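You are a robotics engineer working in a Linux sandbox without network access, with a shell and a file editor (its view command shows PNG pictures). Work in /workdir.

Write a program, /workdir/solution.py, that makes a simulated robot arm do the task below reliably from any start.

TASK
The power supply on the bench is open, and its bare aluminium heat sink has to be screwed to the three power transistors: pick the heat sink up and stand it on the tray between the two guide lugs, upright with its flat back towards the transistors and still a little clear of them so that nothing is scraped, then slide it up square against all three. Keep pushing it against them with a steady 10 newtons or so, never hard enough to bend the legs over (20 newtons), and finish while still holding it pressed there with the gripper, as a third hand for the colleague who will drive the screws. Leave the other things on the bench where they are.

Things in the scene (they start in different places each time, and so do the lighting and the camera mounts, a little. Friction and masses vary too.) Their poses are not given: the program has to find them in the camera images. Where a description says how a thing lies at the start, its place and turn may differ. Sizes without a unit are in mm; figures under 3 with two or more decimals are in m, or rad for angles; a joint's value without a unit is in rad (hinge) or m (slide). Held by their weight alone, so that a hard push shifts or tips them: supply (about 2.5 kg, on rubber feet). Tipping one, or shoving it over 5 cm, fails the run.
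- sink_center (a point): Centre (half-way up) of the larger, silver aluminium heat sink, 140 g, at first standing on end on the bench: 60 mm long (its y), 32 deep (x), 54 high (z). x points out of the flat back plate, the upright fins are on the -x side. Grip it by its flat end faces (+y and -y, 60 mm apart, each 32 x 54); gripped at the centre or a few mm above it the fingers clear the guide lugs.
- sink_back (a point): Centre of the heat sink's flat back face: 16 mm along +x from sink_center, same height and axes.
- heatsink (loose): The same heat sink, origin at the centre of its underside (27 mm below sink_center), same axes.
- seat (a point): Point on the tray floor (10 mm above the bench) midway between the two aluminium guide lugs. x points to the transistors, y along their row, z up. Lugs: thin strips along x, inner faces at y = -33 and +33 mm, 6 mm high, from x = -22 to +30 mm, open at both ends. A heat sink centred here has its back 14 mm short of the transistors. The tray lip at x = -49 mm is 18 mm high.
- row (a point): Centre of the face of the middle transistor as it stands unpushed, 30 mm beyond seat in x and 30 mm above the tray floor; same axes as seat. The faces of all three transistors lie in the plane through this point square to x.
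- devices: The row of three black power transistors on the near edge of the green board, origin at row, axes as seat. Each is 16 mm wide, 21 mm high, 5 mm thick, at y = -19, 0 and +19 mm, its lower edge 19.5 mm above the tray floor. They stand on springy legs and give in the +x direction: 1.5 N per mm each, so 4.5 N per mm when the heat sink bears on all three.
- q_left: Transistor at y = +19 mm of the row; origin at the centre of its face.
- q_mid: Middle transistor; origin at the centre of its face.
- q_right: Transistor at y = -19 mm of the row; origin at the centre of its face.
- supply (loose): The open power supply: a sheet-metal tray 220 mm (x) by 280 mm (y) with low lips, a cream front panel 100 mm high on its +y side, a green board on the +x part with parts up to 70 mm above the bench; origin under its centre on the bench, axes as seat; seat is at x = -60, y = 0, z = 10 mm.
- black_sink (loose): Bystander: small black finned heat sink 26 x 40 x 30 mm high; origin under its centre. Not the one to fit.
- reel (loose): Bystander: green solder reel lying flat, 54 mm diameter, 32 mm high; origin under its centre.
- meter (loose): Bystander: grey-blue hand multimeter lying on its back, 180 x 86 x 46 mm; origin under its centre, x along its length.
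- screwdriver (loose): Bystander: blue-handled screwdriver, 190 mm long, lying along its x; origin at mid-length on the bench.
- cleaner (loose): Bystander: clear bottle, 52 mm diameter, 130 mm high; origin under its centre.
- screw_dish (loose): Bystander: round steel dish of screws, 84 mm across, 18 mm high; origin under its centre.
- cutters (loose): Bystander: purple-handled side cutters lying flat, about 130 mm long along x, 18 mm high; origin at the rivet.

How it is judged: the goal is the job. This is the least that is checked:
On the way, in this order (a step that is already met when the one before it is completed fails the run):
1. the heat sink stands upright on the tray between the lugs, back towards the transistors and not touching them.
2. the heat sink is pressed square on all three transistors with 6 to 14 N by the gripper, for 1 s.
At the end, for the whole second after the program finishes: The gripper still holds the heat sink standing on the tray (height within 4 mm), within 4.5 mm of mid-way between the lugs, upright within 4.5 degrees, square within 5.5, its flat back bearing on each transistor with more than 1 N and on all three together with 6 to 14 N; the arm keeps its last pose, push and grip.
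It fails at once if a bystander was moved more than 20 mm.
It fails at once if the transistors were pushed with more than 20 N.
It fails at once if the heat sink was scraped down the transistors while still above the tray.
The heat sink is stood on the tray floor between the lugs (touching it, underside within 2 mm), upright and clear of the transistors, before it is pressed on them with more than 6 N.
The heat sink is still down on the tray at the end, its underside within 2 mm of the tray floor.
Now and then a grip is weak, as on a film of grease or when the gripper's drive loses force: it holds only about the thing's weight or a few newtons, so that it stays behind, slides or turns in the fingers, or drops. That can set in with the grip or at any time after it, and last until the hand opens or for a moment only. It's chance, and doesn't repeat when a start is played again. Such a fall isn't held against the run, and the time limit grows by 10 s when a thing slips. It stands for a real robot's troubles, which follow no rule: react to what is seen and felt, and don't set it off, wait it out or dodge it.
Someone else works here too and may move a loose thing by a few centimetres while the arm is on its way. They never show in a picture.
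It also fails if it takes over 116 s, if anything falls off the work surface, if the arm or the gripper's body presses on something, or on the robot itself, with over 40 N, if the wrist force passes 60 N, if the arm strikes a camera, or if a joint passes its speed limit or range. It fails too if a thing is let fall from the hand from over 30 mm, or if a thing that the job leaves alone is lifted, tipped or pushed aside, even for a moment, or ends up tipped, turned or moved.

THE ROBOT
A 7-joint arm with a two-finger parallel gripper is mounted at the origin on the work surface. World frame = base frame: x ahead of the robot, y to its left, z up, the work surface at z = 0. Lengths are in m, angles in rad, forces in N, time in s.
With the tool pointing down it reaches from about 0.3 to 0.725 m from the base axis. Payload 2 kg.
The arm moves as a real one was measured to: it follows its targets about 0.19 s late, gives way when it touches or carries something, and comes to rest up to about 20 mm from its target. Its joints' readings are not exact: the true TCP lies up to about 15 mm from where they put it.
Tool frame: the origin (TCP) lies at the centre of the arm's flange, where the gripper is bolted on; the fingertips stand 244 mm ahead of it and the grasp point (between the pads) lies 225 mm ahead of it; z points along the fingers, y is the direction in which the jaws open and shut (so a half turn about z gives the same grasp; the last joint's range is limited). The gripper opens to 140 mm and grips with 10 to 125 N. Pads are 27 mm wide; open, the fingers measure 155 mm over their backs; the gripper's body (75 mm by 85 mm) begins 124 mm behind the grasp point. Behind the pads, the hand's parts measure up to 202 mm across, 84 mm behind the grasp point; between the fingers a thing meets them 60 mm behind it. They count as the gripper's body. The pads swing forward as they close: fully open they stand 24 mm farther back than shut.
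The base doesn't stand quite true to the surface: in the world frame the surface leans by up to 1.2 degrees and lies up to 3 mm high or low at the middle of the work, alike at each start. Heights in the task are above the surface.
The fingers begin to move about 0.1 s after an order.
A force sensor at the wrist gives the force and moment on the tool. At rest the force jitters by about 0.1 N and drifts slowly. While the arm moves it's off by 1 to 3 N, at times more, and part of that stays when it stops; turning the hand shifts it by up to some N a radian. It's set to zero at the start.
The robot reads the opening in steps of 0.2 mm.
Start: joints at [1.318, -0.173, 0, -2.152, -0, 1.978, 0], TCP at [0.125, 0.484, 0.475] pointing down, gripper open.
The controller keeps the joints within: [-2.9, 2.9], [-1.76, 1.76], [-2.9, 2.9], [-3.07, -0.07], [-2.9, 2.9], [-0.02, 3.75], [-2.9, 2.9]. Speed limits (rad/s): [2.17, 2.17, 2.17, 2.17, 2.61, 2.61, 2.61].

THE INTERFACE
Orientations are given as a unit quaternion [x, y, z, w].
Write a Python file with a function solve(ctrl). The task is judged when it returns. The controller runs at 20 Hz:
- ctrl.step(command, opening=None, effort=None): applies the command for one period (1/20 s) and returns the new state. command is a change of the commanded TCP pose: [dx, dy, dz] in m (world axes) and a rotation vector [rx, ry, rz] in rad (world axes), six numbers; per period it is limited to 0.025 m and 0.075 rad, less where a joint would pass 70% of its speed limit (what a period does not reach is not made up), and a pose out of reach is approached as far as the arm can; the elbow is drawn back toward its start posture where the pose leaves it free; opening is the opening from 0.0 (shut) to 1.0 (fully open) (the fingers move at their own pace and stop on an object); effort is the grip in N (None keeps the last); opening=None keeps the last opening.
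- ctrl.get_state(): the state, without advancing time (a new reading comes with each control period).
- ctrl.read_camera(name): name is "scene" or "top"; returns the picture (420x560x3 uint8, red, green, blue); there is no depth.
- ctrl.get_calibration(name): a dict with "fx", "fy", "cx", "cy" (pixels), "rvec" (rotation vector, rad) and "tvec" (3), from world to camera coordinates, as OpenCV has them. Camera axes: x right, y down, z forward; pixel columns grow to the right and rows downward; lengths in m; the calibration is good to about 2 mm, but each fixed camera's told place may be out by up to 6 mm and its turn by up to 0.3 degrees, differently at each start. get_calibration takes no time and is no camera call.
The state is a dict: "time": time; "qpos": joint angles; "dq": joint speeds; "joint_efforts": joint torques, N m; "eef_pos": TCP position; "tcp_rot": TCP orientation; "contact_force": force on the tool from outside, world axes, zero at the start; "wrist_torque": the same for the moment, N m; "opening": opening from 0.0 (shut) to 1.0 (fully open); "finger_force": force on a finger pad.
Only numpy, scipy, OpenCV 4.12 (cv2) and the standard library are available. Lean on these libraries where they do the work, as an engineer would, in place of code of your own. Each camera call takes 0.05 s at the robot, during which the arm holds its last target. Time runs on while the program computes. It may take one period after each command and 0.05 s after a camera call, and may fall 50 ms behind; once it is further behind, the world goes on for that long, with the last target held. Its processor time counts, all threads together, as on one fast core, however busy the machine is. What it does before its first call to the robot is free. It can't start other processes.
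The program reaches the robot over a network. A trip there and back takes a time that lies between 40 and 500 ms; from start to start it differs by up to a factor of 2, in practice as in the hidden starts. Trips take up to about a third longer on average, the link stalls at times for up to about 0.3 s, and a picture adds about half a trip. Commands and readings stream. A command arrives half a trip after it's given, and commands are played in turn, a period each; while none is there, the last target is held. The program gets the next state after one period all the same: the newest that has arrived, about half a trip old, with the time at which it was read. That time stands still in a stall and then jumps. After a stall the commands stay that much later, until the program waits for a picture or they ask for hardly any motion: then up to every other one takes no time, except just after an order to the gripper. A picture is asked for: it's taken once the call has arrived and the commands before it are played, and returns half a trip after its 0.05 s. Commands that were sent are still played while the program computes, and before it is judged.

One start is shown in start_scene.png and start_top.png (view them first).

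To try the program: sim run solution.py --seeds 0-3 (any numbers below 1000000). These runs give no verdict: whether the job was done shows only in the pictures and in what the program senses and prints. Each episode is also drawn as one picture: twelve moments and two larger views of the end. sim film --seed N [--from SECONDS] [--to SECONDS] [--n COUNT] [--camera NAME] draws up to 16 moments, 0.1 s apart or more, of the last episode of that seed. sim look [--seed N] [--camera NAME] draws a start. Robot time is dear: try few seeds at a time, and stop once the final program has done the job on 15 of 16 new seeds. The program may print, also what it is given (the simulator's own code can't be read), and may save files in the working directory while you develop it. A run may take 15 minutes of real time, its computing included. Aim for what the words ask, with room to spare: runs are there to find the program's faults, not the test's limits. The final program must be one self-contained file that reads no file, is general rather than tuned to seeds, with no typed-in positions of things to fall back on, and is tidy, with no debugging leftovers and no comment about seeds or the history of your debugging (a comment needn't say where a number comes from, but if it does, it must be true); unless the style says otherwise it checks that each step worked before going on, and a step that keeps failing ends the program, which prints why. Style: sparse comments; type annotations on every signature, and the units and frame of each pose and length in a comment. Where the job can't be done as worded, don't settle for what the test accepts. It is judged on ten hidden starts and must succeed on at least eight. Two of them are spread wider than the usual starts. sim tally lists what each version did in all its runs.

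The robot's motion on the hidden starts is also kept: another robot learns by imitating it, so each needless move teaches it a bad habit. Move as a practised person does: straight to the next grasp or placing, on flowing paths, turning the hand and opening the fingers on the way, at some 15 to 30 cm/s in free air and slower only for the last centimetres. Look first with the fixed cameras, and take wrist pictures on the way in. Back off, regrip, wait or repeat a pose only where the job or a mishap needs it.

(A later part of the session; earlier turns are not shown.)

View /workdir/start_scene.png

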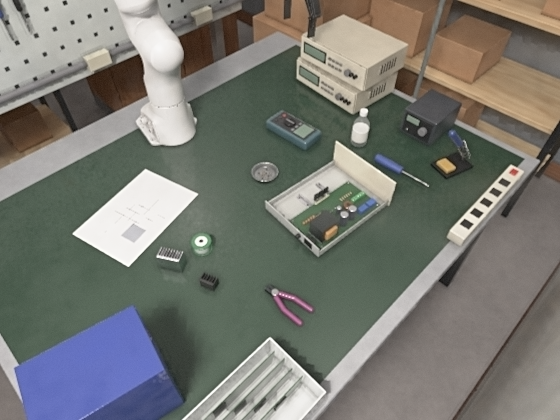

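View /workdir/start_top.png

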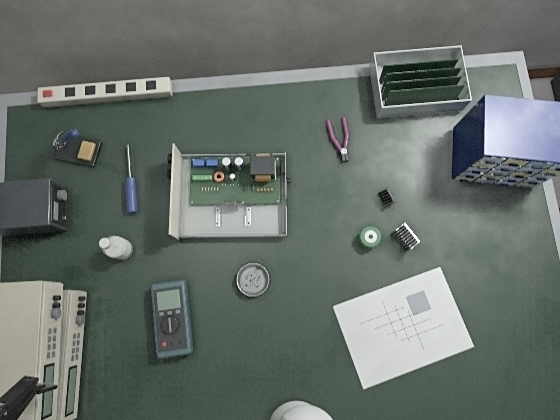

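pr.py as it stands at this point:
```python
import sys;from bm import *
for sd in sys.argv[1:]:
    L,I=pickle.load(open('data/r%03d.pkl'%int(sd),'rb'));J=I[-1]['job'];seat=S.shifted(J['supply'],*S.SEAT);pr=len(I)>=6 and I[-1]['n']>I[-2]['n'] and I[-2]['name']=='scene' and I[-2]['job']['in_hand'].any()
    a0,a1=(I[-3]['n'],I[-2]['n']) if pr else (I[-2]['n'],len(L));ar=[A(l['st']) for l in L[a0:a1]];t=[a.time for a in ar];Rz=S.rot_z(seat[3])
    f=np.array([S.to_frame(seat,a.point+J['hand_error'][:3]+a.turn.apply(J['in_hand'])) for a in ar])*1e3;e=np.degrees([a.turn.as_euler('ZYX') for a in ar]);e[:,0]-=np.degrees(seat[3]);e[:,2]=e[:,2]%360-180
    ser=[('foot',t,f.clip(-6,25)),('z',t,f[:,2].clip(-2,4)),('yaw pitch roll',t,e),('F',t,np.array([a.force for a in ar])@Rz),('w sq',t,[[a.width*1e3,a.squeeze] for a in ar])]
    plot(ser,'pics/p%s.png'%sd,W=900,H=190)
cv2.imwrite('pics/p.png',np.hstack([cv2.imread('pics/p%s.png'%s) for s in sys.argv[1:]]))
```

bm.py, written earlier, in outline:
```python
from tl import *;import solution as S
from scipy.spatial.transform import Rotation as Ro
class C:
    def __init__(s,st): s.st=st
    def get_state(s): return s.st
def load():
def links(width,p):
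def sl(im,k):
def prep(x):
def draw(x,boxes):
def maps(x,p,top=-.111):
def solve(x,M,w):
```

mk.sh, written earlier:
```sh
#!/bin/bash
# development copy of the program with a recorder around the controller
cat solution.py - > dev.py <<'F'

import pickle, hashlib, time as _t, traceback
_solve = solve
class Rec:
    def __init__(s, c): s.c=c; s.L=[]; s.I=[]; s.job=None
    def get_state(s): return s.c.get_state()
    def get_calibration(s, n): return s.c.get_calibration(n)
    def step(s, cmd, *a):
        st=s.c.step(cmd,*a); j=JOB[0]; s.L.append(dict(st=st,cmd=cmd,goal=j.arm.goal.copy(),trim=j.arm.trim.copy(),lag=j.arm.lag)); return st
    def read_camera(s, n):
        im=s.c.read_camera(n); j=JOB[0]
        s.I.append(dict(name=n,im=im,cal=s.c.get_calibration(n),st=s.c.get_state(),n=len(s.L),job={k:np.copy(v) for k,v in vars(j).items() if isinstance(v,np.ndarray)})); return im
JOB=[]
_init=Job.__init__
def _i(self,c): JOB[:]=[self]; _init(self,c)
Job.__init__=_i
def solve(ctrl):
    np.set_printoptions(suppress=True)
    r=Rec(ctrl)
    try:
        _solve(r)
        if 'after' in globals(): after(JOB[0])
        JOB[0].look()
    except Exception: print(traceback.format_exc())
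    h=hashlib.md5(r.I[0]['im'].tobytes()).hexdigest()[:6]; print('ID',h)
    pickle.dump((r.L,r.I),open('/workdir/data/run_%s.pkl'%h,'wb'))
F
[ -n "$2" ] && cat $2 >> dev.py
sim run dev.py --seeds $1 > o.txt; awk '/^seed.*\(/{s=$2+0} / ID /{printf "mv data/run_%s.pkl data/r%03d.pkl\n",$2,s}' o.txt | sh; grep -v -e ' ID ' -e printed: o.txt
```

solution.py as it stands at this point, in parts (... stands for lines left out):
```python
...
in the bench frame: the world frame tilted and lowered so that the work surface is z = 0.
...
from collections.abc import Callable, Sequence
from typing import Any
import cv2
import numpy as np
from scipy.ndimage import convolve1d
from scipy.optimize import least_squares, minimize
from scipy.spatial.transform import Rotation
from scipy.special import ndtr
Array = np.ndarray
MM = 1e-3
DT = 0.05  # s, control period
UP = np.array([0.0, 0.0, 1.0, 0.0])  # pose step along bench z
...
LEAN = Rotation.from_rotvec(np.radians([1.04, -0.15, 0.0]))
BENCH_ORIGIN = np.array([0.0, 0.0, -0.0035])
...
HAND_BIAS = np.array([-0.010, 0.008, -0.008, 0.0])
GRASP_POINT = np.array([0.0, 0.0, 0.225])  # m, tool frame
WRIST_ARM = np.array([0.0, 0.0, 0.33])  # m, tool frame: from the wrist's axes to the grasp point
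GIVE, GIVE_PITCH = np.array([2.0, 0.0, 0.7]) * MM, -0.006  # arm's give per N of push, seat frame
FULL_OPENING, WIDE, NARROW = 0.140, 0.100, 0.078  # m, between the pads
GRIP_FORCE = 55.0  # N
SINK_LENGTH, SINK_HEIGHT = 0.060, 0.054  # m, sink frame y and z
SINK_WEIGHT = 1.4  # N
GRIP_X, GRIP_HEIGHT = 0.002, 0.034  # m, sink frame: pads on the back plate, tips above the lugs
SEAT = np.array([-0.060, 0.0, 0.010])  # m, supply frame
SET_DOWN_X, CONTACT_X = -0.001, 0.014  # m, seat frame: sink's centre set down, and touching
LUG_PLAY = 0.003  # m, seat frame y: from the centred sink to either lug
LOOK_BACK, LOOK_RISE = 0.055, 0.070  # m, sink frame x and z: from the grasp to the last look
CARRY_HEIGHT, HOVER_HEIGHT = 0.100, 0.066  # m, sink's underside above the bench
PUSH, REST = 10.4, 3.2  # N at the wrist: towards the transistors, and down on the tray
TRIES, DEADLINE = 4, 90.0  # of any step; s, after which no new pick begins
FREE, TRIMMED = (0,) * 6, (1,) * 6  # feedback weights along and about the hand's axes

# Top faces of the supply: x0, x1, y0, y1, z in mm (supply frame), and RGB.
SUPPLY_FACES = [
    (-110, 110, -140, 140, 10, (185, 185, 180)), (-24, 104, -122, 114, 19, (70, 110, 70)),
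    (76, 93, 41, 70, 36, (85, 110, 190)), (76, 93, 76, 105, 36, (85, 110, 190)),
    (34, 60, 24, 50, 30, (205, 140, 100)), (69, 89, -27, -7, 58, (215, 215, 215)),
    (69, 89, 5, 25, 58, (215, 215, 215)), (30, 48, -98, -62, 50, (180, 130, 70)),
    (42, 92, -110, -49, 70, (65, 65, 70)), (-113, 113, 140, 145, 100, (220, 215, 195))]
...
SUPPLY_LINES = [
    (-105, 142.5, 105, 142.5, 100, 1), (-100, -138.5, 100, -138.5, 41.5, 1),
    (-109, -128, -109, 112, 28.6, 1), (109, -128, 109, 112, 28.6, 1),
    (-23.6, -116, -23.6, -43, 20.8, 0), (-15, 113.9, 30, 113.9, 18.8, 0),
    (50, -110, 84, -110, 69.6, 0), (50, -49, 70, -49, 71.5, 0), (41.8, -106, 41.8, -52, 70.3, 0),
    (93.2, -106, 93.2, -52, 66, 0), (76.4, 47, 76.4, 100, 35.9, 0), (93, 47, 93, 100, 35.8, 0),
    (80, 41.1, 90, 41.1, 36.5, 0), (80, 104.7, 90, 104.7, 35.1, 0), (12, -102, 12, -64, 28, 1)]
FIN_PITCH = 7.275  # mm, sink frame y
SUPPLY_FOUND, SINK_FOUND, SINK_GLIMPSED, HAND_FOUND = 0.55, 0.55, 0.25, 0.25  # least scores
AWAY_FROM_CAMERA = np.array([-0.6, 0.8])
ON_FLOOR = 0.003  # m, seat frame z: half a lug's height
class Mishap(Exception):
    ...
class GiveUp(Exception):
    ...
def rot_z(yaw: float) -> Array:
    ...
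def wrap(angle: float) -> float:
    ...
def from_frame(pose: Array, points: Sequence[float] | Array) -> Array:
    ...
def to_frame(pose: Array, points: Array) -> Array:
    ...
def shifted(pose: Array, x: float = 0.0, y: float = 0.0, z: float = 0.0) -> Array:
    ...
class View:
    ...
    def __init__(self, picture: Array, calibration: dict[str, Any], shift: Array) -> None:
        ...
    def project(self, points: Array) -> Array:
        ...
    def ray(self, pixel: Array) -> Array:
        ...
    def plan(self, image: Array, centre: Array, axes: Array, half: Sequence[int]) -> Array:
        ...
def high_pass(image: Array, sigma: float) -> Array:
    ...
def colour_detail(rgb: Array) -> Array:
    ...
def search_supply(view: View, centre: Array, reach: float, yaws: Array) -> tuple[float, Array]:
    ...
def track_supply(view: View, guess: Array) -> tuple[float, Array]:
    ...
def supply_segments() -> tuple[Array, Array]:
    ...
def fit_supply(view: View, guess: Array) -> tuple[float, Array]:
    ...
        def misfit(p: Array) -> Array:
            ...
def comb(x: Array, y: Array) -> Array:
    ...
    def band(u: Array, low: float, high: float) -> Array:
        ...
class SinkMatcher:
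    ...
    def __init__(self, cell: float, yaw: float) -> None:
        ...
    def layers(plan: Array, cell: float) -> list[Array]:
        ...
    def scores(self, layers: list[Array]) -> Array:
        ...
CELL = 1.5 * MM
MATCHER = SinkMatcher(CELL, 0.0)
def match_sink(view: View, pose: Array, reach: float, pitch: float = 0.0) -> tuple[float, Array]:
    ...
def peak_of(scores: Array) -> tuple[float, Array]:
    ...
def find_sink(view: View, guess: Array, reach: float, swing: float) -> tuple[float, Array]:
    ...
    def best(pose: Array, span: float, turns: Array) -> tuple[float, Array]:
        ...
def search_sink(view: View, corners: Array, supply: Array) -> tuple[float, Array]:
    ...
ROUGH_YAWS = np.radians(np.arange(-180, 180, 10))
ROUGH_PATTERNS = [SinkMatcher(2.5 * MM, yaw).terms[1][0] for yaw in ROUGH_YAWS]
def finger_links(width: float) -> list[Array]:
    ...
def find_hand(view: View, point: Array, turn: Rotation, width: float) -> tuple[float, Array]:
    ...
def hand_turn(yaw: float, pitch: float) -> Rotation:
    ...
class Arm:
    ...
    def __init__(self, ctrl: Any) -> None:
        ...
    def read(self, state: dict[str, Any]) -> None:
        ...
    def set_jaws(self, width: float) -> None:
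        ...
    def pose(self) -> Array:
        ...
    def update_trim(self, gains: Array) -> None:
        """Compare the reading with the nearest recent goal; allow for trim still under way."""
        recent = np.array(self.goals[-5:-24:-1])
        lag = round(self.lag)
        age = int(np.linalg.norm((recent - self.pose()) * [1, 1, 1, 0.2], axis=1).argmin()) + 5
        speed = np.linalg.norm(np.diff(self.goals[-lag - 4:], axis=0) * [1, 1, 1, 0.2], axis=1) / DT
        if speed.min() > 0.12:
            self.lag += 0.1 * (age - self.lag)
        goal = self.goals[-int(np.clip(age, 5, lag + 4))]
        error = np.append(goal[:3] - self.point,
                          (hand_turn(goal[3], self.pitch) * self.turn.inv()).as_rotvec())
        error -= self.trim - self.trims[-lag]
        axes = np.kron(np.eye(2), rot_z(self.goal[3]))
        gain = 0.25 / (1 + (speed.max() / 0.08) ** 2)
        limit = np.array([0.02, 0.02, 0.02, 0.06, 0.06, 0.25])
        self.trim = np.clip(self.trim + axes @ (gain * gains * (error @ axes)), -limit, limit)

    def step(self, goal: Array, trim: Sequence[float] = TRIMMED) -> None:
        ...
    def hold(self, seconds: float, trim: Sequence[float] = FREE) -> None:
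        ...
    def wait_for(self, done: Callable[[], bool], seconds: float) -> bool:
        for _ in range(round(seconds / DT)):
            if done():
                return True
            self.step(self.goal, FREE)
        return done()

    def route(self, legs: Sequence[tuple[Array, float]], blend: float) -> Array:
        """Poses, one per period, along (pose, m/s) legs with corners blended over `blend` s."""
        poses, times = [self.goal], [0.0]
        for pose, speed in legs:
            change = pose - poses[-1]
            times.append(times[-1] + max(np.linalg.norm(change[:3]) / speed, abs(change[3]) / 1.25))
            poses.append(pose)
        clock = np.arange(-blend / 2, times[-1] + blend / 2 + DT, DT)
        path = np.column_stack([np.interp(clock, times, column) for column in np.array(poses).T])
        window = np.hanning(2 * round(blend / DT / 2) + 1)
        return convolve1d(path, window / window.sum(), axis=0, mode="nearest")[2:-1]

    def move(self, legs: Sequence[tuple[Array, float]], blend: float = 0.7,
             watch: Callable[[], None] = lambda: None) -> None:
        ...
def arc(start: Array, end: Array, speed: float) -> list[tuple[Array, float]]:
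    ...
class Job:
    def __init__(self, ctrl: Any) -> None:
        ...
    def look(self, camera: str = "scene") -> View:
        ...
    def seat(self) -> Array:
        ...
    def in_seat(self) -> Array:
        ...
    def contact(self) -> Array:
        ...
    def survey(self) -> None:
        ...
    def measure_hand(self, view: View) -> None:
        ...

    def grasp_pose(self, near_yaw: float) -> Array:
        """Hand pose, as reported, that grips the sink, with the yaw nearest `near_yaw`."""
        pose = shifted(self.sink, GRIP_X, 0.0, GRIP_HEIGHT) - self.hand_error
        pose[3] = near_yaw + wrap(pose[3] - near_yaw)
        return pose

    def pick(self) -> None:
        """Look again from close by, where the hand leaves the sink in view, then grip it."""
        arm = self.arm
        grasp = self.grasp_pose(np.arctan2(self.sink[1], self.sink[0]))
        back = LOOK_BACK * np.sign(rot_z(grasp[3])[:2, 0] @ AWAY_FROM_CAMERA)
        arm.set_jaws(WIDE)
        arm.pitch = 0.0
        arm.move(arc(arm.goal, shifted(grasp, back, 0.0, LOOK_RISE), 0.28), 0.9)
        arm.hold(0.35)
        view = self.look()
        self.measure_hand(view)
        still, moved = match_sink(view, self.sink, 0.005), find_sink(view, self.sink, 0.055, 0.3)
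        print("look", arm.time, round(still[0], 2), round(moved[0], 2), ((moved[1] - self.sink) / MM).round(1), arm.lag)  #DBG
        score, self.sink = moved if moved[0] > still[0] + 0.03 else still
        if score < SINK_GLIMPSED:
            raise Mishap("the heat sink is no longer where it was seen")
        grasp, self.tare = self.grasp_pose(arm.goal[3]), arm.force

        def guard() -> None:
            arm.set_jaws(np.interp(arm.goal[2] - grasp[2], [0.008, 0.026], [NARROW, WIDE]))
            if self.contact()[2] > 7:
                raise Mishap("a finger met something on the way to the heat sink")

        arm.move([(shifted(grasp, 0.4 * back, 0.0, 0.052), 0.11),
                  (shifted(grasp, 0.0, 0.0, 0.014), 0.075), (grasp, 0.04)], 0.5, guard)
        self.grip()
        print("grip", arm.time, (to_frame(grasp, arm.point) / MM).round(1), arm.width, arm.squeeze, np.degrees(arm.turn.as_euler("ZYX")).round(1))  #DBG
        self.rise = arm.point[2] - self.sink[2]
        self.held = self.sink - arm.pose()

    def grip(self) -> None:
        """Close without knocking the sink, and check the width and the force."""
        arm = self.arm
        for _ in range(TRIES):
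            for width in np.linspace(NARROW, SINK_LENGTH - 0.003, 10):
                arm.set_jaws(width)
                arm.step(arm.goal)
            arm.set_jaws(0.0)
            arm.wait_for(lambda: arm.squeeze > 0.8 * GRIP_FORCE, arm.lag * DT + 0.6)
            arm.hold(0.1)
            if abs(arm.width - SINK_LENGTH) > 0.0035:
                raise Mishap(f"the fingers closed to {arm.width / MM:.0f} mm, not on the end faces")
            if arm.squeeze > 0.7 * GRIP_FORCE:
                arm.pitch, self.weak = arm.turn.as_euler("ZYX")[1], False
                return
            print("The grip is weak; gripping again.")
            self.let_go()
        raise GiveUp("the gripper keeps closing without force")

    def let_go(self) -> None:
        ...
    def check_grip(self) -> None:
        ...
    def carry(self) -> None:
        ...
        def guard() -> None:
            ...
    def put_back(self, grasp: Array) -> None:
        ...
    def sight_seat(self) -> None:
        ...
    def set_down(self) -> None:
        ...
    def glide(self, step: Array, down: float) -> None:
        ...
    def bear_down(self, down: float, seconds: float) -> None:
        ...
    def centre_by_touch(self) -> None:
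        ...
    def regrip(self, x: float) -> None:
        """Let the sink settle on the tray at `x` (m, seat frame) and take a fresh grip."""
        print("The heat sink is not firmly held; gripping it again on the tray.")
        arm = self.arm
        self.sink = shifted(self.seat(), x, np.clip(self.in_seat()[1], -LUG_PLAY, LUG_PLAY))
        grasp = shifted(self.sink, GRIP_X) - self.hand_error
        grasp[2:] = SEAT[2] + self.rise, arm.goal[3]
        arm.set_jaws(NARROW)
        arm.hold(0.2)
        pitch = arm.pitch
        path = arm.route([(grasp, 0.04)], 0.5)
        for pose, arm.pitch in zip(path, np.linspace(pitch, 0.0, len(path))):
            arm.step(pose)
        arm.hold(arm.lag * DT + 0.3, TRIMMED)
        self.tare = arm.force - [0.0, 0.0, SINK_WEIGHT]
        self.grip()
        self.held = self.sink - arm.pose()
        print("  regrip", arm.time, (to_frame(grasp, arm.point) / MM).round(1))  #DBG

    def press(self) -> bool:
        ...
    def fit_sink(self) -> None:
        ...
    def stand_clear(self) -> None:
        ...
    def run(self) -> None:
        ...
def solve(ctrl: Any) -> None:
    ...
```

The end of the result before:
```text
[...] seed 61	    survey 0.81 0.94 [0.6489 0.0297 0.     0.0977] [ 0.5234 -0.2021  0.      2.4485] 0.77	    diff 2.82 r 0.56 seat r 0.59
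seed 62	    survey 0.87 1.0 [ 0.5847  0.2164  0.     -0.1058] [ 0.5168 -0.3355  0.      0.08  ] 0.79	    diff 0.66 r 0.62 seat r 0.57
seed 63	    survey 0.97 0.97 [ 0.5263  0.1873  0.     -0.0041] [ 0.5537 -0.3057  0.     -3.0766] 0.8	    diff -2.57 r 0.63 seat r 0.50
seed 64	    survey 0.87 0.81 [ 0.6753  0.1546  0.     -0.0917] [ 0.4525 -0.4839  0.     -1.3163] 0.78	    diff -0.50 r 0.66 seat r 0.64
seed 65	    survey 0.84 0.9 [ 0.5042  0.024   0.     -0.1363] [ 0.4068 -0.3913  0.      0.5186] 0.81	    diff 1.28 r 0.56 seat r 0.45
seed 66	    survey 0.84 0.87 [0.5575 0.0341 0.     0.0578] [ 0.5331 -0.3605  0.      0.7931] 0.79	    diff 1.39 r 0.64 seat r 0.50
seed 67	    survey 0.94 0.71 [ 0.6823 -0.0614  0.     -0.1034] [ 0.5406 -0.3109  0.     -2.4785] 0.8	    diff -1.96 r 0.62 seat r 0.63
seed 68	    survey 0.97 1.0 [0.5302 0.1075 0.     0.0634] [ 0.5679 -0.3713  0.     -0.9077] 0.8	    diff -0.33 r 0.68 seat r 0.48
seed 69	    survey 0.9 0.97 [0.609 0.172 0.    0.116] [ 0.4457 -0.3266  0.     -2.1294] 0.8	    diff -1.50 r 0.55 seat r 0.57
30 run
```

```bash
cd /workdir; ./mk.sh 44,60,57 | grep -v drawn
cat > inj.py <<'E'
_ss=Job.sight_seat
def ss(self):
    _ss(self);self.in_hand=self.in_hand+[0,.006,0];self.weak=True
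Job.sight_seat=ss
E
./mk.sh 46 inj.py | grep -v drawn
cat > inj2.py <<'E'
_sd=Job.set_down;N=[0]
def sd(self):
    N[0]+=1
    if N[0]==1:
        self.arm.move([(self.arm.goal-UP*.035,.05)]);self.arm.hold(.5);self.arm.set_jaws(.075);self.arm.hold(1);raise Lost('injected drop')
    _sd(self)
Job.set_down=sd
E
./mk.sh 52 inj2.py | grep -v drawn; python3 pr.py 46 44
```

View /workdir/pics/p.png

```text
seed 44: ran (23.15 s, 0.22 s of it while the program computed)
  peaks (forces smoothed over 0.04 s; joint_speed as a share of its limit): {'wrist_N': 16.91, 'joint_speed': 0.69}
    survey 0.84 0.97 [0.6109 0.114  0.     0.2332] [ 0.4334 -0.281   0.      2.3635] 0.83
      hand 0.49 [ 2.8  1.  -0. ]
    look 6.6083 0.63 0.65 [ -0.7  -1.6   0.  -15. ] 16.097775281884417
    grip 9.4833 [ 2.1 -4.1 17.1] 0.05745600000000001 55.34690752000415 [135.7   1.  179. ]
    hover 13.7667 0.9 [-0.   0.1  0.   0.6]
      hand 0.55 [ 4.4 -1.4  0. ]
      sink 0.21 -6.3 -4.9
    landed 16.5667 [ 2.3  1.7 -1.4] [[0.4, 0.7, 10.0], [1.0, 1.7, 5.7], [1.5, 1.9, 2.7], [2.3, 1.7, -1.4]] [ 13.    1.6 179.7] False
    pressed 20.9083 [-10.6   0.5   7. ] 18.0 20.2 [22.4  0.9 -1. ] [ 13.3  -0.  179.8] 0.05745600000000001 55.79574561565096
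    The heat sink is held against the transistors.
seed 60: ran (25.07 s, 0.22 s of it while the program computed)
  peaks (forces smoothed over 0.04 s; joint_speed as a share of its limit): {'wrist_N': 11.07, 'joint_speed': 0.38}
    survey 1.0 1.0 [ 0.5193 -0.0644  0.      0.241 ] [ 0.6093 -0.3767  0.      0.9972] 0.81
      hand 0.46 [7.3 2.9 0. ]
    look 7.45 0.64 0.7 [-1.2  2.4  0.   0. ] 16.953357392236864
    grip 10.525 [ 2.2 -2.1  3. ] 0.058368 57.92331385710895 [  57.2    0.  -180. ]
    hover 14.4083 0.87 [-0.2 -0.1  0.   3. ]
      hand 0.45 [ 7.5 -2.4 -0. ]
      sink 0.17 -7.5 2.6
    landed 17.6083 [-0.7  0.9 -0.4] [[-2.4, 1.5, 12.2], [-1.9, 1.3, 5.8], [-1.5, 1.3, 3.6], [-0.7, 0.9, -0.4]] [ 15.7   0.2 179.9] False
    pressed 22.8583 [-10.    0.1   4.9] 16.8 16.3 [18.8  0.8 -0. ] [ 13.8  -0.8 179.9] 0.058368 57.849529560065776
    The heat sink is held against the transistors.
seed 57: ran (25.21 s, 0.18 s of it while the program computed)
  peaks (forces smoothed over 0.04 s; joint_speed as a share of its limit): {'wrist_N': 11.28, 'joint_speed': 0.41}
    survey 0.81 0.81 [ 0.6612  0.1474  0.     -0.0882] [ 0.3241 -0.3105  0.      1.0272] 0.64
      hand 0.61 [5.4 2.  0. ]
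    look 6.8083 0.4 0.41 [ -1.3   2.7   0.  -15. ] 14.741225213831683
    grip 9.8167 [ 0.4 -0.4 -0.6] 0.058596 58.3427757024765 [  59.     0.1 -180. ]
    hover 14.4583 0.9 [-0.  -0.4  0.   1.9]
      hand 0.49 [ 1.6 -0.2  0. ]
      sink 0.37 -2.9 1.5
    landed 17.9333 [-0.3 -0.   0.6] [[-1.5, -0.6, 9.9], [-1.3, -0.3, 7.4], [-1.0, -0.2, 3.9], [-0.3, -0.0, 0.6]] [ -4.3   0.6 179. ] False
    pressed 23.0167 [-10.3   0.1   4.9] 15.8 14.4 [16.7  2.6  0.7] [ -5.1  -0.  178.8] 0.058596 58.253517150878906
    The heat sink is held against the transistors.
3 run
seed 46: ran (33.45 s, 0.21 s of it while the program computed)
  peaks (forces smoothed over 0.04 s; joint_speed as a share of its limit): {'wrist_N': 10.55, 'joint_speed': 0.39}
    survey 0.9 0.94 [0.6418 0.034  0.     0.0601] [ 0.4186 -0.1576  0.      0.6481] 0.77
      hand 0.53 [ 5.8 -0.2  0. ]
    look 5.9833 0.37 0.37 [-2.2  0.7  0.   0. ] 13.53094578722124
    grip 8.9917 [-0.1  2.2 -0.1] 0.058368 58.09525787830353 [ 37.3  -0.3 179.9]
    hover 12.575 0.87 [-0.1  0.1  0.   0.3]
      hand 0.51 [ 3.2 -0.7  0. ]
      sink 0.44 0.9 2.0
    landed 14.7417 [-1.  -0.7  5.7] [[-5.3, 1.3, 25.0], [-4.1, 0.4, 14.6], [-2.5, -0.8, 8.1], [-1.0, -0.7, 5.7]] [   4.4    0.  -179. ] True
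    The heat sink came down too high; feeling for the lugs.
      touch 1.0 False [3.4 9.6 5.8] [ 0.  -1.1  5.2]
      touch -1.0 True [ 2.3 -9.1  0.1] [-0.   5.7  3.9]
      eased 23.425 [ 2.4 -8.6  0.2] [-0.9  1.1  5.1]
    The heat sink is not firmly held; gripping it again on the tray.
      regrip 26.4833 [ 4.   4.1 -0.3]
    pressed 31.2333 [-10.2   1.    4.8] 17.7 13.8 [15.8 -8.5  0.3] [   3.5   -1.  -179.8] 0.058596 55.2518301573582
    The heat sink is held against the transistors.
1 run
seed 52: ran (41.35 s, 0.78 s of it while the program computed)
  peaks (forces smoothed over 0.04 s; joint_speed as a share of its limit): {'wrist_N': 10.36, 'joint_speed': 0.22}
    survey 0.94 1.0 [ 0.6321  0.0472  0.     -0.2481] [ 0.4226 -0.2675  0.     -0.6036] 0.81
      hand 0.51 [-0.3  3.3  0. ]
    look 7.0667 0.66 0.71 [-1.6  2.2  0.   0. ] 19.389222294284302
    grip 10.0 [ 0.1 -0.4  4.2] 0.058368 56.95528507232666 [-34.8  -0.1 179.8]
    hover 14.1167 0.94 [-0.2 -0.1  0.   0.1]
      hand 0.44 [ 2.  -1.2  0. ]
      sink 0.36 -0.0 0.4
    Mishap: injected drop.
    survey 0.94 1.0 [ 0.6321  0.0472  0.     -0.2482] [ 0.583   0.057   0.01   -0.2197] 0.75
      hand 0.45 [ 1.7 -0.9  0. ]
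    look 25.7667 0.53 0.59 [ -0.8   1.    0.  -15. ] 17.226183514968003
    grip 28.7917 [ 0.9 -0.4  4.3] 0.058140000000000004 57.40707457065582 [-13.4  -0.1 179.7]
    hover 31.5333 1.0 [-0.1 -0.2  0.   0.5]
      hand 0.44 [ 1.9 -0.3  0. ]
      sink 0.39 1.0 0.4
    landed 34.175 [-0.9  0.   0.4] [[-2.4, -1.2, 15.9], [-1.7, -0.6, 10.5], [-1.3, -0.0, 3.7], [-0.9, 0.0, 0.4]] [ -13.3    0.3 -179.8] False
    pressed 38.825 [-9.9  0.4  4.8] 16.8 15.9 [18.2 -0.6  0.7] [ -14.    -1.  -179.7] 0.058140000000000004 57.70495355129242
    The heat sink is held against the transistors.
1 run
```

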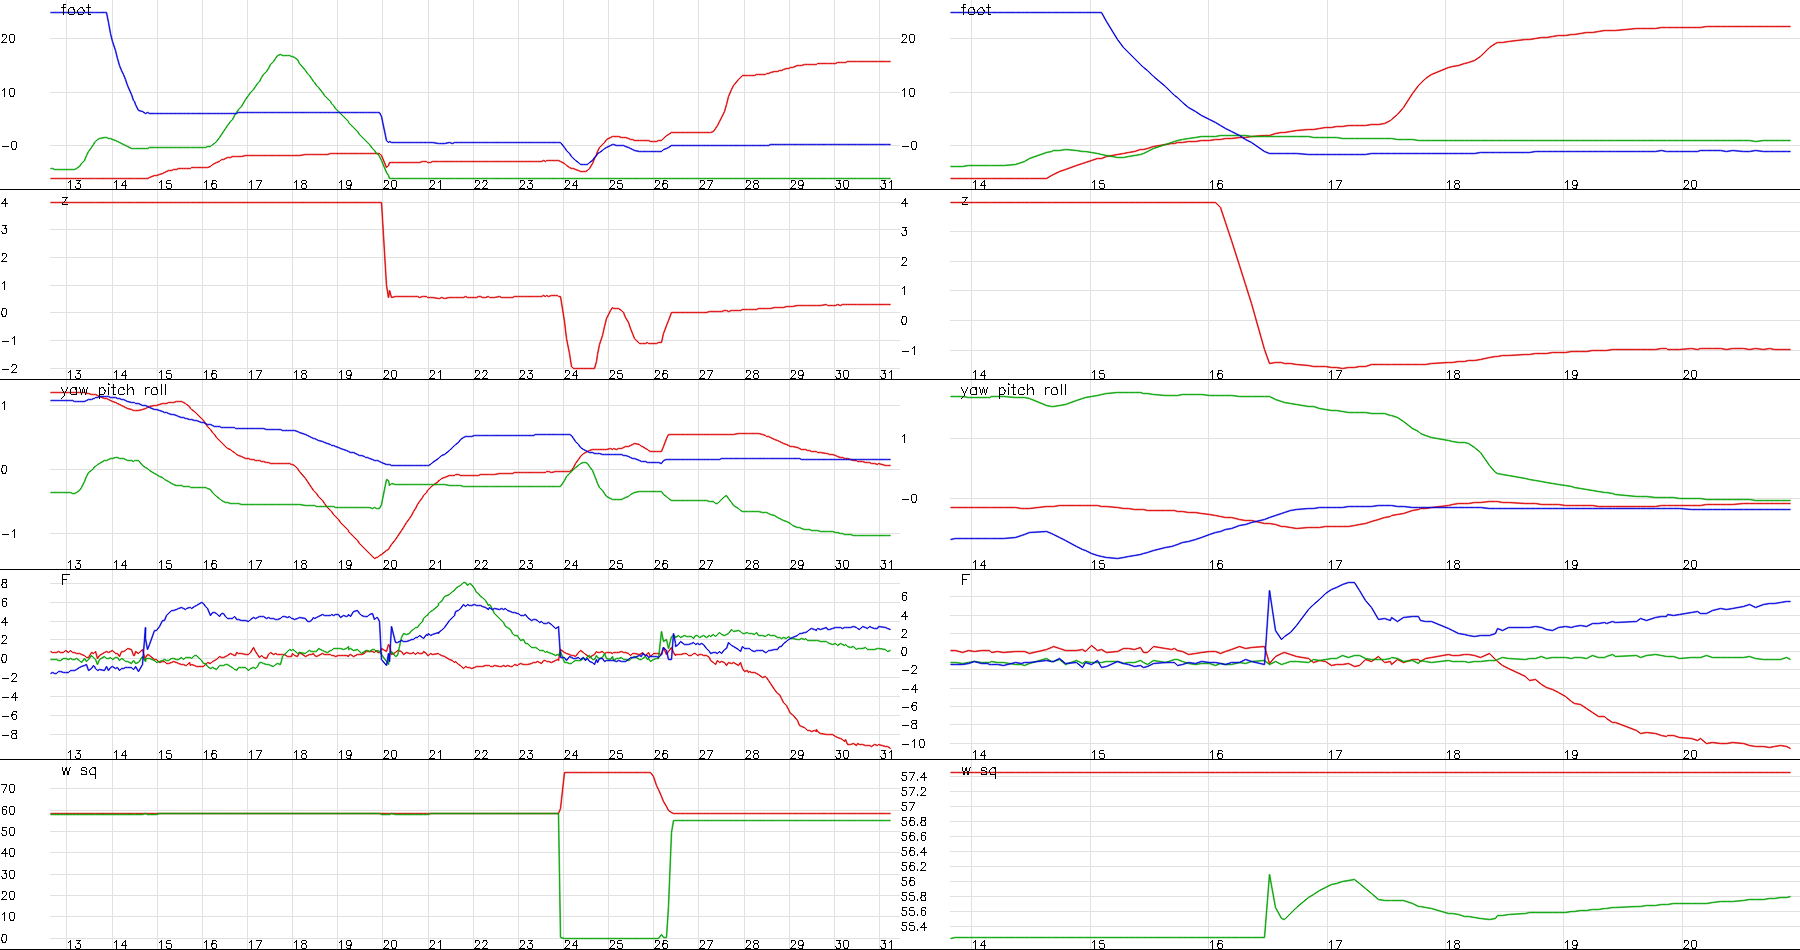

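```bash
cd /workdir; cat > q7.py <<'E'
import sys;from bm import *
L,I=pickle.load(open('data/r%03d.pkl'%int(sys.argv[1]),'rb'));L=L[:I[3]['n']];ar=[A(l['st']) for l in L];t=[a.time for a in ar];G=np.array([l['goal'] for l in L]);k=int(L[-1]['lag']);Gd=G[np.maximum(np.arange(len(G))-k,0)]
q=np.array([l['st']['qpos'] for l in L]);T=np.array([l['trim'] for l in L])
plot([('q1 q3 q7 q2',t,q[:,[0,2,6,1]]),('err',t,np.clip((np.array([a.point for a in ar])-Gd[:,:3])*1e3,-30,30)),('yaw err',t,[np.clip(S.wrap(a.turn.as_euler('ZYX')[0]-g[3])*57.3,-15,15) for a,g in zip(ar,Gd)]),('trim',t,np.c_[T[:,:3]*1e3,T[:,5]*57.3]),('F z',t,np.c_[[a.force for a in ar],G[:,2]*50])],H=200)
E
python3 q7.py 44
```

View /workdir/pics/p.png

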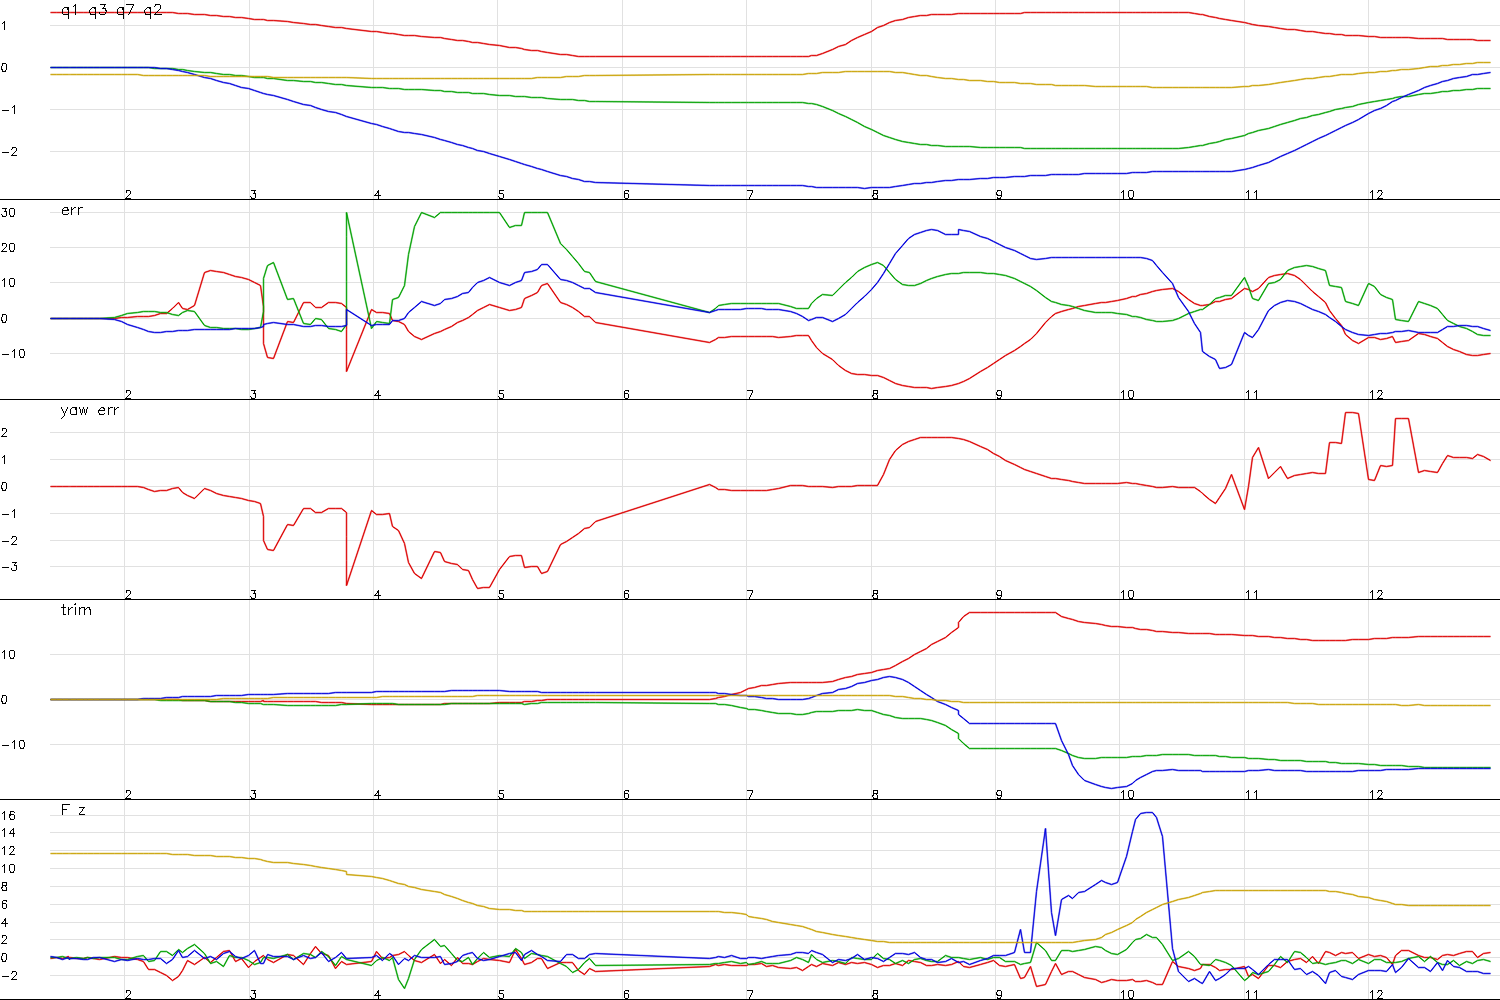

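```bash
cd /workdir; python3 - <<'E'
s=open('solution.py').read()
def R(a,b):
    global s
    assert a in s,a
    s=s.replace(a,b)
def between(a,b,new):
    global s
    i=s.index(a);j=s.index(b,i);s=s[:i]+new+s[j:]
R("limit = np.array([0.02, 0.02, 0.02, 0.06, 0.06, 0.25])","limit = np.array([0.07, 0.07, 0.07, 0.06, 0.06, 0.35])")
R('''    def route(self''','''    def arrive(self) -> bool:
        """Keep trimming until the hand is at its goal; False if it does not get there."""
        for _ in range(round(5 / DT)):
            self.step(self.goal)
            if np.all(np.abs(self.pose() - self.goal) < [0.004, 0.004, 0.004, 0.025]):
                return True
        return False

    def route(self''')
between("    def pick(self","    def grip(self",'''    def approach(self, again: bool) -> float:
        """Go to where the hand leaves the sink in view; returns that offset (m, sink frame x)."""
        arm = self.arm
        bearing = np.arctan2(self.sink[1], self.sink[0])
        grasp = self.grasp_pose(arm.goal[3] if again else bearing)
        sight = (grasp[:3] - self.empty.eye) @ rot_z(grasp[3] + 0.5)  # turned to the arm's side
        back = np.copysign(LOOK_BACK, sight[0])
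        stand_off = shifted(grasp, back, 0.0, LOOK_RISE)
        stand_off[3] = np.clip(stand_off[3], bearing - EASY_TURN, bearing + EASY_TURN)
        arm.pitch = 0.0
        if again:
            arm.set_jaws(NARROW)
            up = np.array([*arm.goal[:2], max(arm.goal[2], stand_off[2]), arm.goal[3]])
            arm.move([(up, 0.15), (stand_off, 0.2)], 0.5)
            arm.set_jaws(WIDE)
        else:
            arm.set_jaws(WIDE)
            arm.move(arc(arm.goal, stand_off, 0.28), 0.9)
        arm.hold(0.35)
        return back

    def sight_sink(self, again: bool) -> None:
        """Measure the fingers and the sink in one picture; someone may have moved it."""
        view = self.look()
        self.measure_hand(view)
        still, moved = match_sink(view, self.sink, 0.005), find_sink(view, self.sink, 0.055, 0.3)
        print("look", self.arm.time, round(still[0], 2), round(moved[0], 2), ((moved[1] - self.sink) / MM).round(1), self.arm.lag)  #DBG
        score, sink = moved if moved[0] > still[0] + 0.03 else still
        if score > (SINK_FOUND if again else SINK_GLIMPSED):
            self.sink = sink
        elif again or not self.hidden:
            self.hidden = not again
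            raise Lost("the heat sink is not to be seen where it stood")

    def pick(self, again: bool) -> None:
        arm = self.arm
        back = self.approach(again)
        self.sight_sink(again)
        grasp, self.tare = self.grasp_pose(arm.goal[3]), arm.force

        def guard() -> None:
            arm.set_jaws(np.interp(arm.goal[2] - grasp[2], [0.008, 0.026], [NARROW, WIDE]))
            if self.contact()[2] > 7:
                raise Mishap("a finger met something on the way to the heat sink")

        descent = [(shifted(grasp, 0.0, 0.0, 0.014), 0.075), (grasp, 0.04)]
        if abs(grasp[3] - np.arctan2(grasp[1], grasp[0])) < EASY_TURN:
            arm.move([(shifted(grasp, 0.4 * back, 0.0, 0.052), 0.11)] + descent, 0.5, guard)
        else:
            # At the last joint's limit the controller swings the elbow and drops some of the move.
            for legs in ([(shifted(grasp, 0.0, 0.0, 0.055), 0.06)], descent):
                arm.move(legs, 0.5, guard)
                if not arm.arrive():
                    raise Mishap("the hand could not be turned to the heat sink")
        self.grip()
        print("grip", arm.time, (to_frame(grasp, arm.point) / MM).round(1), arm.width, arm.squeeze, np.degrees(arm.turn.as_euler("ZYX")).round(1))  #DBG
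        self.rise = arm.point[2] - self.sink[2]

''')
R("TRIES, DEADLINE =","EASY_TURN = 2.7  # rad, hand yaw less bearing that the last joint makes with room to spare\nTRIES, DEADLINE =")
R("        grasp[2:] = SEAT[2] + self.rise, arm.goal[3]\n","        grasp = shifted(grasp, 0.0, to_frame(grasp, arm.point)[1])\n        grasp[2:] = SEAT[2] + self.rise, arm.goal[3]\n")
open('solution.py','w').write(s)
E
cat > inj3.py <<'E'
_run=Job.run
def run(self):
    self.survey();self.pick(False);a=self.arm;g=a.goal.copy();b=np.arctan2(g[1],g[0]);d=wrap(self.sink[3]-b);t=np.sign(d)*(3.11-abs(d))
    a.move([(g+UP*.012,.05)]);a.set_jaws(0);g2=g+[0,0,0,t];a.move([(g2+UP*.012,.05)]);a.arrive();a.move([(g2,.03)]);a.hold(1);self.let_go();self.stand_clear();a.trim=a.trim;print('--- staged',d)
    _run(self)
Job.run=run
E
cat > inj3.py <<'E'
_run=Job.run;_gp=Job.grasp_pose
def run(self):
    self.survey();b=np.arctan2(self.sink[1],self.sink[0]);d=wrap(self.sink[3]-b);t=np.sign(d)*(3.11-abs(d))
    def flipped(s,near):
        p=shifted(s.sink,0,0,GRIP_HEIGHT)-s.hand_error;p[3]=near+wrap(p[3]+np.pi-near);return p
    Job.grasp_pose=flipped;self.pick(False);Job.grasp_pose=_gp;a=self.arm;g=a.goal.copy();g2=g+[0,0,0,t]
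    a.move([(g+UP*.015,.05),(g2+UP*.015,.05),(g2,.03)]);a.hold(.8);self.let_go();self.stand_clear();print('--- staged',d)
    _run(self)
Job.run=run
E
./mk.sh 61,51,43 inj3.py | grep -v drawn; python3 - <<'E'
s=open('q7.py').read().replace("L=L[:I[3]['n']]","L=L[I[4]['n']:I[6]['n']]");open('q7.py','w').write(s)
E
python3 q7.py 61
```

View /workdir/pics/p.png

```text
seed 61: ran (46.07 s, 0.5 s of it while the program computed)
  peaks (forces smoothed over 0.04 s; joint_speed as a share of its limit): {'wrist_N': 10.36, 'joint_speed': 0.69}; upsets: ['heatsink was moved 24 mm at 5.5 s']
    survey 0.81 0.94 [0.6489 0.0297 0.     0.0977] [ 0.5234 -0.2021  0.      2.4485] 0.77
      hand 0.39 [-0.3  3.9 -0. ]
    look 6.9083 0.29 0.77 [-1.8 22.7  0.   0. ] 17.989074182488277
    grip 10.0167 [0.5 1.4 4.2] 0.058368 56.246493458747864 [ -40.3   -0.1 -179.9]
    --- staged 2.8169833851299533
    survey 0.74 0.94 [0.6489 0.0296 0.     0.0981] [ 0.526  -0.177   0.      2.7725] 0.8
      hand 0.38 [-0.   3.1 -0. ]
    look 23.5 0.73 0.75 [-0.1 -1.2  0.   0. ] 17.810876776442065
    grip 30.5917 [-1.5 -1.2 -1.6] 0.058596 57.516850233078 [158.8   0.1 179.7]
    hover 35.2417 0.87 [ 0.   0.1  0.  -1. ]
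      hand 0.43 [ 3.2 -0.4 -0. ]
      sink 0.47 4.6 3.1
    landed 38.7333 [-0.3  0.4 -0.2] [[-0.4, -0.3, 10.7], [-0.3, 0.3, 7.1], [-0.5, 0.5, 2.6], [-0.3, 0.4, -0.2]] [  5.2  -0.5 179.1] False
    pressed 43.475 [-9.7 -0.   5.2] 15.4 13.2 [15.4  1.  -0.1] [  5.5  -1.4 179.7] 0.058596 57.69114911556244
    The heat sink is held against the transistors.
seed 51: ran (47.82 s, 0.35 s of it while the program computed)
  peaks (forces smoothed over 0.04 s; joint_speed as a share of its limit): {'wrist_N': 10.97, 'joint_speed': 0.4}
    survey 0.97 0.94 [ 0.5533 -0.0384  0.     -0.1399] [ 0.5809 -0.3944  0.      2.9171] 0.8
      hand 0.45 [-1.6  4.2  0. ]
    look 7.7 0.64 0.69 [1.4 0.2 0.  0. ] 17.02643955600377
    grip 10.725 [ 1.  -0.9  2.7] 0.058368 57.7226185798645 [-12.7   0.3 179.9]
    --- staged -2.769705230579257
    survey 0.94 0.87 [ 0.5533 -0.0384  0.     -0.1402] [ 0.5845 -0.4002  0.      2.613 ] 0.83
      hand 0.36 [-3.3  2.9  0. ]
    look 25.9333 0.72 0.76 [  1.6   0.3   0.  -15. ] 16.143998099301815
    grip 31.6833 [-2.4  0.4 -2. ] 0.058596 55.597012639045715 [ 148.3    0.1 -179.7]
    hover 36.875 0.84 [ 0.1  0.1  0.  -0.9]
      hand 0.53 [-2.6  2.5  0. ]
      sink 0.42 2.2 -6.3
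    landed 40.0167 [-2.1  0.2  1.2] [[-3.9, 0.6, 13.6], [-3.4, 0.4, 8.2], [-2.9, 0.3, 4.5], [-2.1, 0.2, 1.2]] [  -8.3   -1.  -179.4] False
    pressed 45.5417 [-10.1  -0.1   5.4] 15.4 14.8 [16.8  1.5  1.4] [  -8.1   -1.6 -179.4] 0.058596 56.127889752388
    The heat sink is held against the transistors.
seed 43: ran (46.33 s, 0.37 s of it while the program computed)
  peaks (forces smoothed over 0.04 s; joint_speed as a share of its limit): {'wrist_N': 10.89, 'joint_speed': 0.49}
    survey 0.94 0.84 [0.5875 0.0218 0.     0.1639] [ 0.4968 -0.3079  0.     -2.9321] 0.83
      hand 0.35 [-0.5  1.9  0. ]
    look 7.0583 0.71 0.75 [ -1.7  -0.8   0.  -30. ] 15.428604082535395
    grip 9.9667 [ 2.4 -1.2  3.8] 0.058368 57.758281230926514 [  10.3   -0.4 -179.9]
    --- staged -2.3772865874648805
    survey 0.94 0.81 [0.5875 0.0219 0.     0.1626] [ 0.4994 -0.3079  0.      2.623 ] 0.8
      hand 0.39 [-2.9  3.9  0. ]
    look 24.6333 0.74 0.76 [-1.4 -1.   0.  15. ] 17.89384376030307
    grip 31.025 [-1.8  0.5  1. ] 0.058596 55.242604727391154 [ 150.3    0.1 -180. ]
    hover 36.4083 0.74 [0.2 0.3 0.  4.2]
      hand 0.33 [-2.1  4.7  0. ]
      sink 0.43 3.4 0.2
    landed 39.45 [-0.  -0.2  1.6] [[-0.8, -0.5, 13.6], [-0.5, -0.2, 8.0], [-0.5, -0.3, 4.5], [-0.0, -0.2, 1.6]] [   8.9   -0.5 -179.8] False
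    pressed 44.1417 [-10.2   0.4   5.3] 16.7 13.6 [15.9  0.7  2. ] [   9.8   -1.6 -179.8] 0.058596 55.157584404805675
    The heat sink is held against the transistors.
3 run
```

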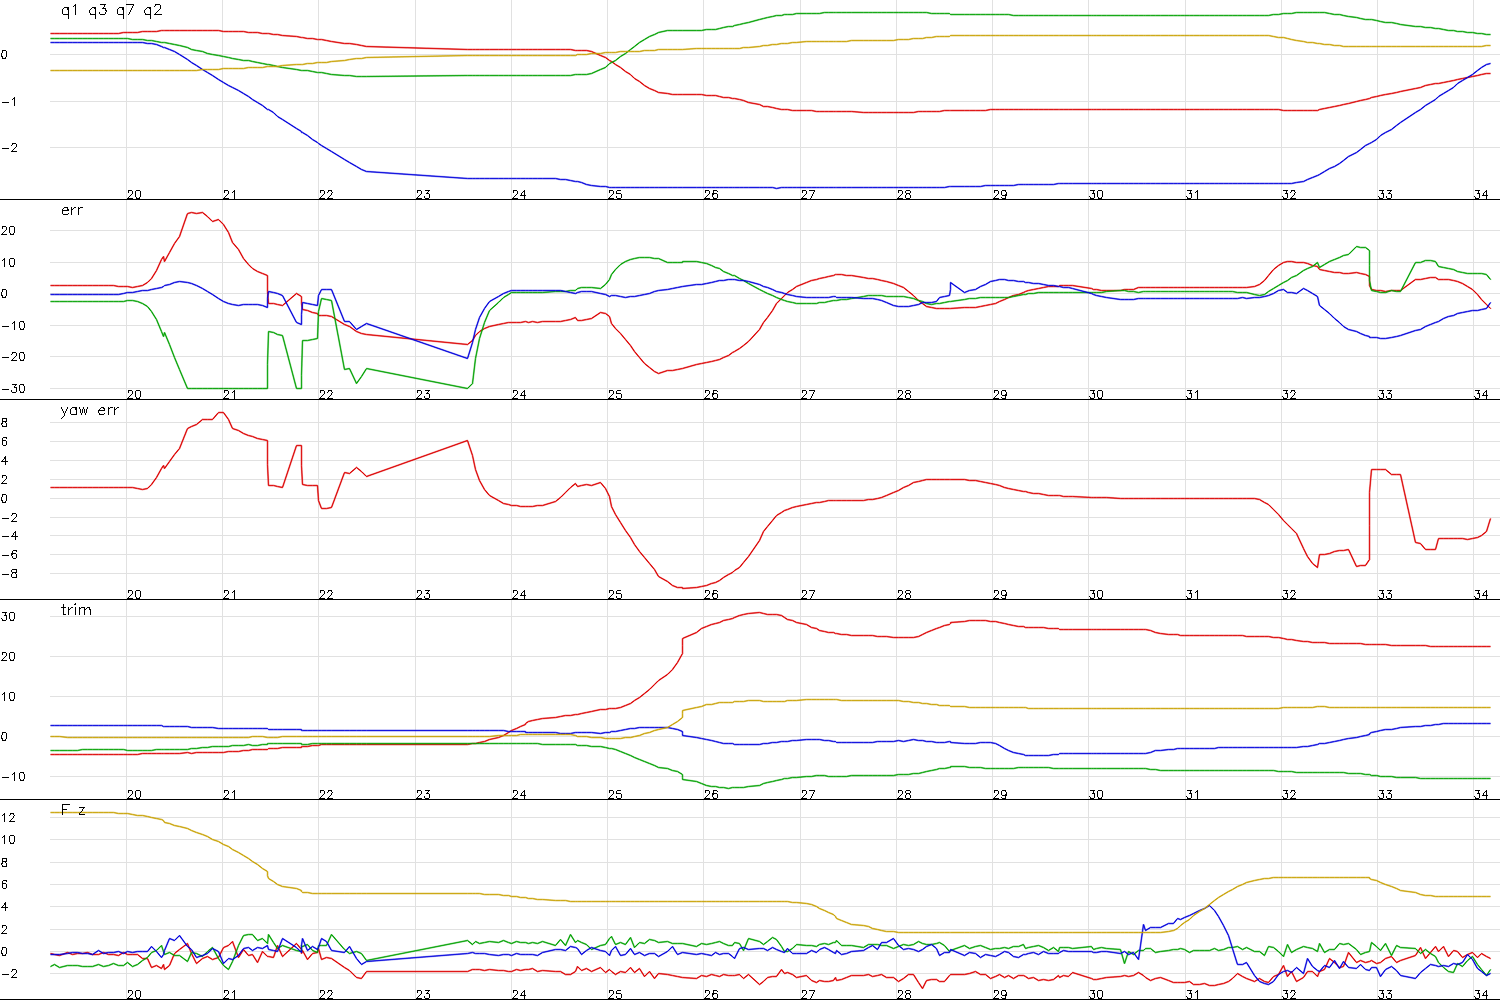

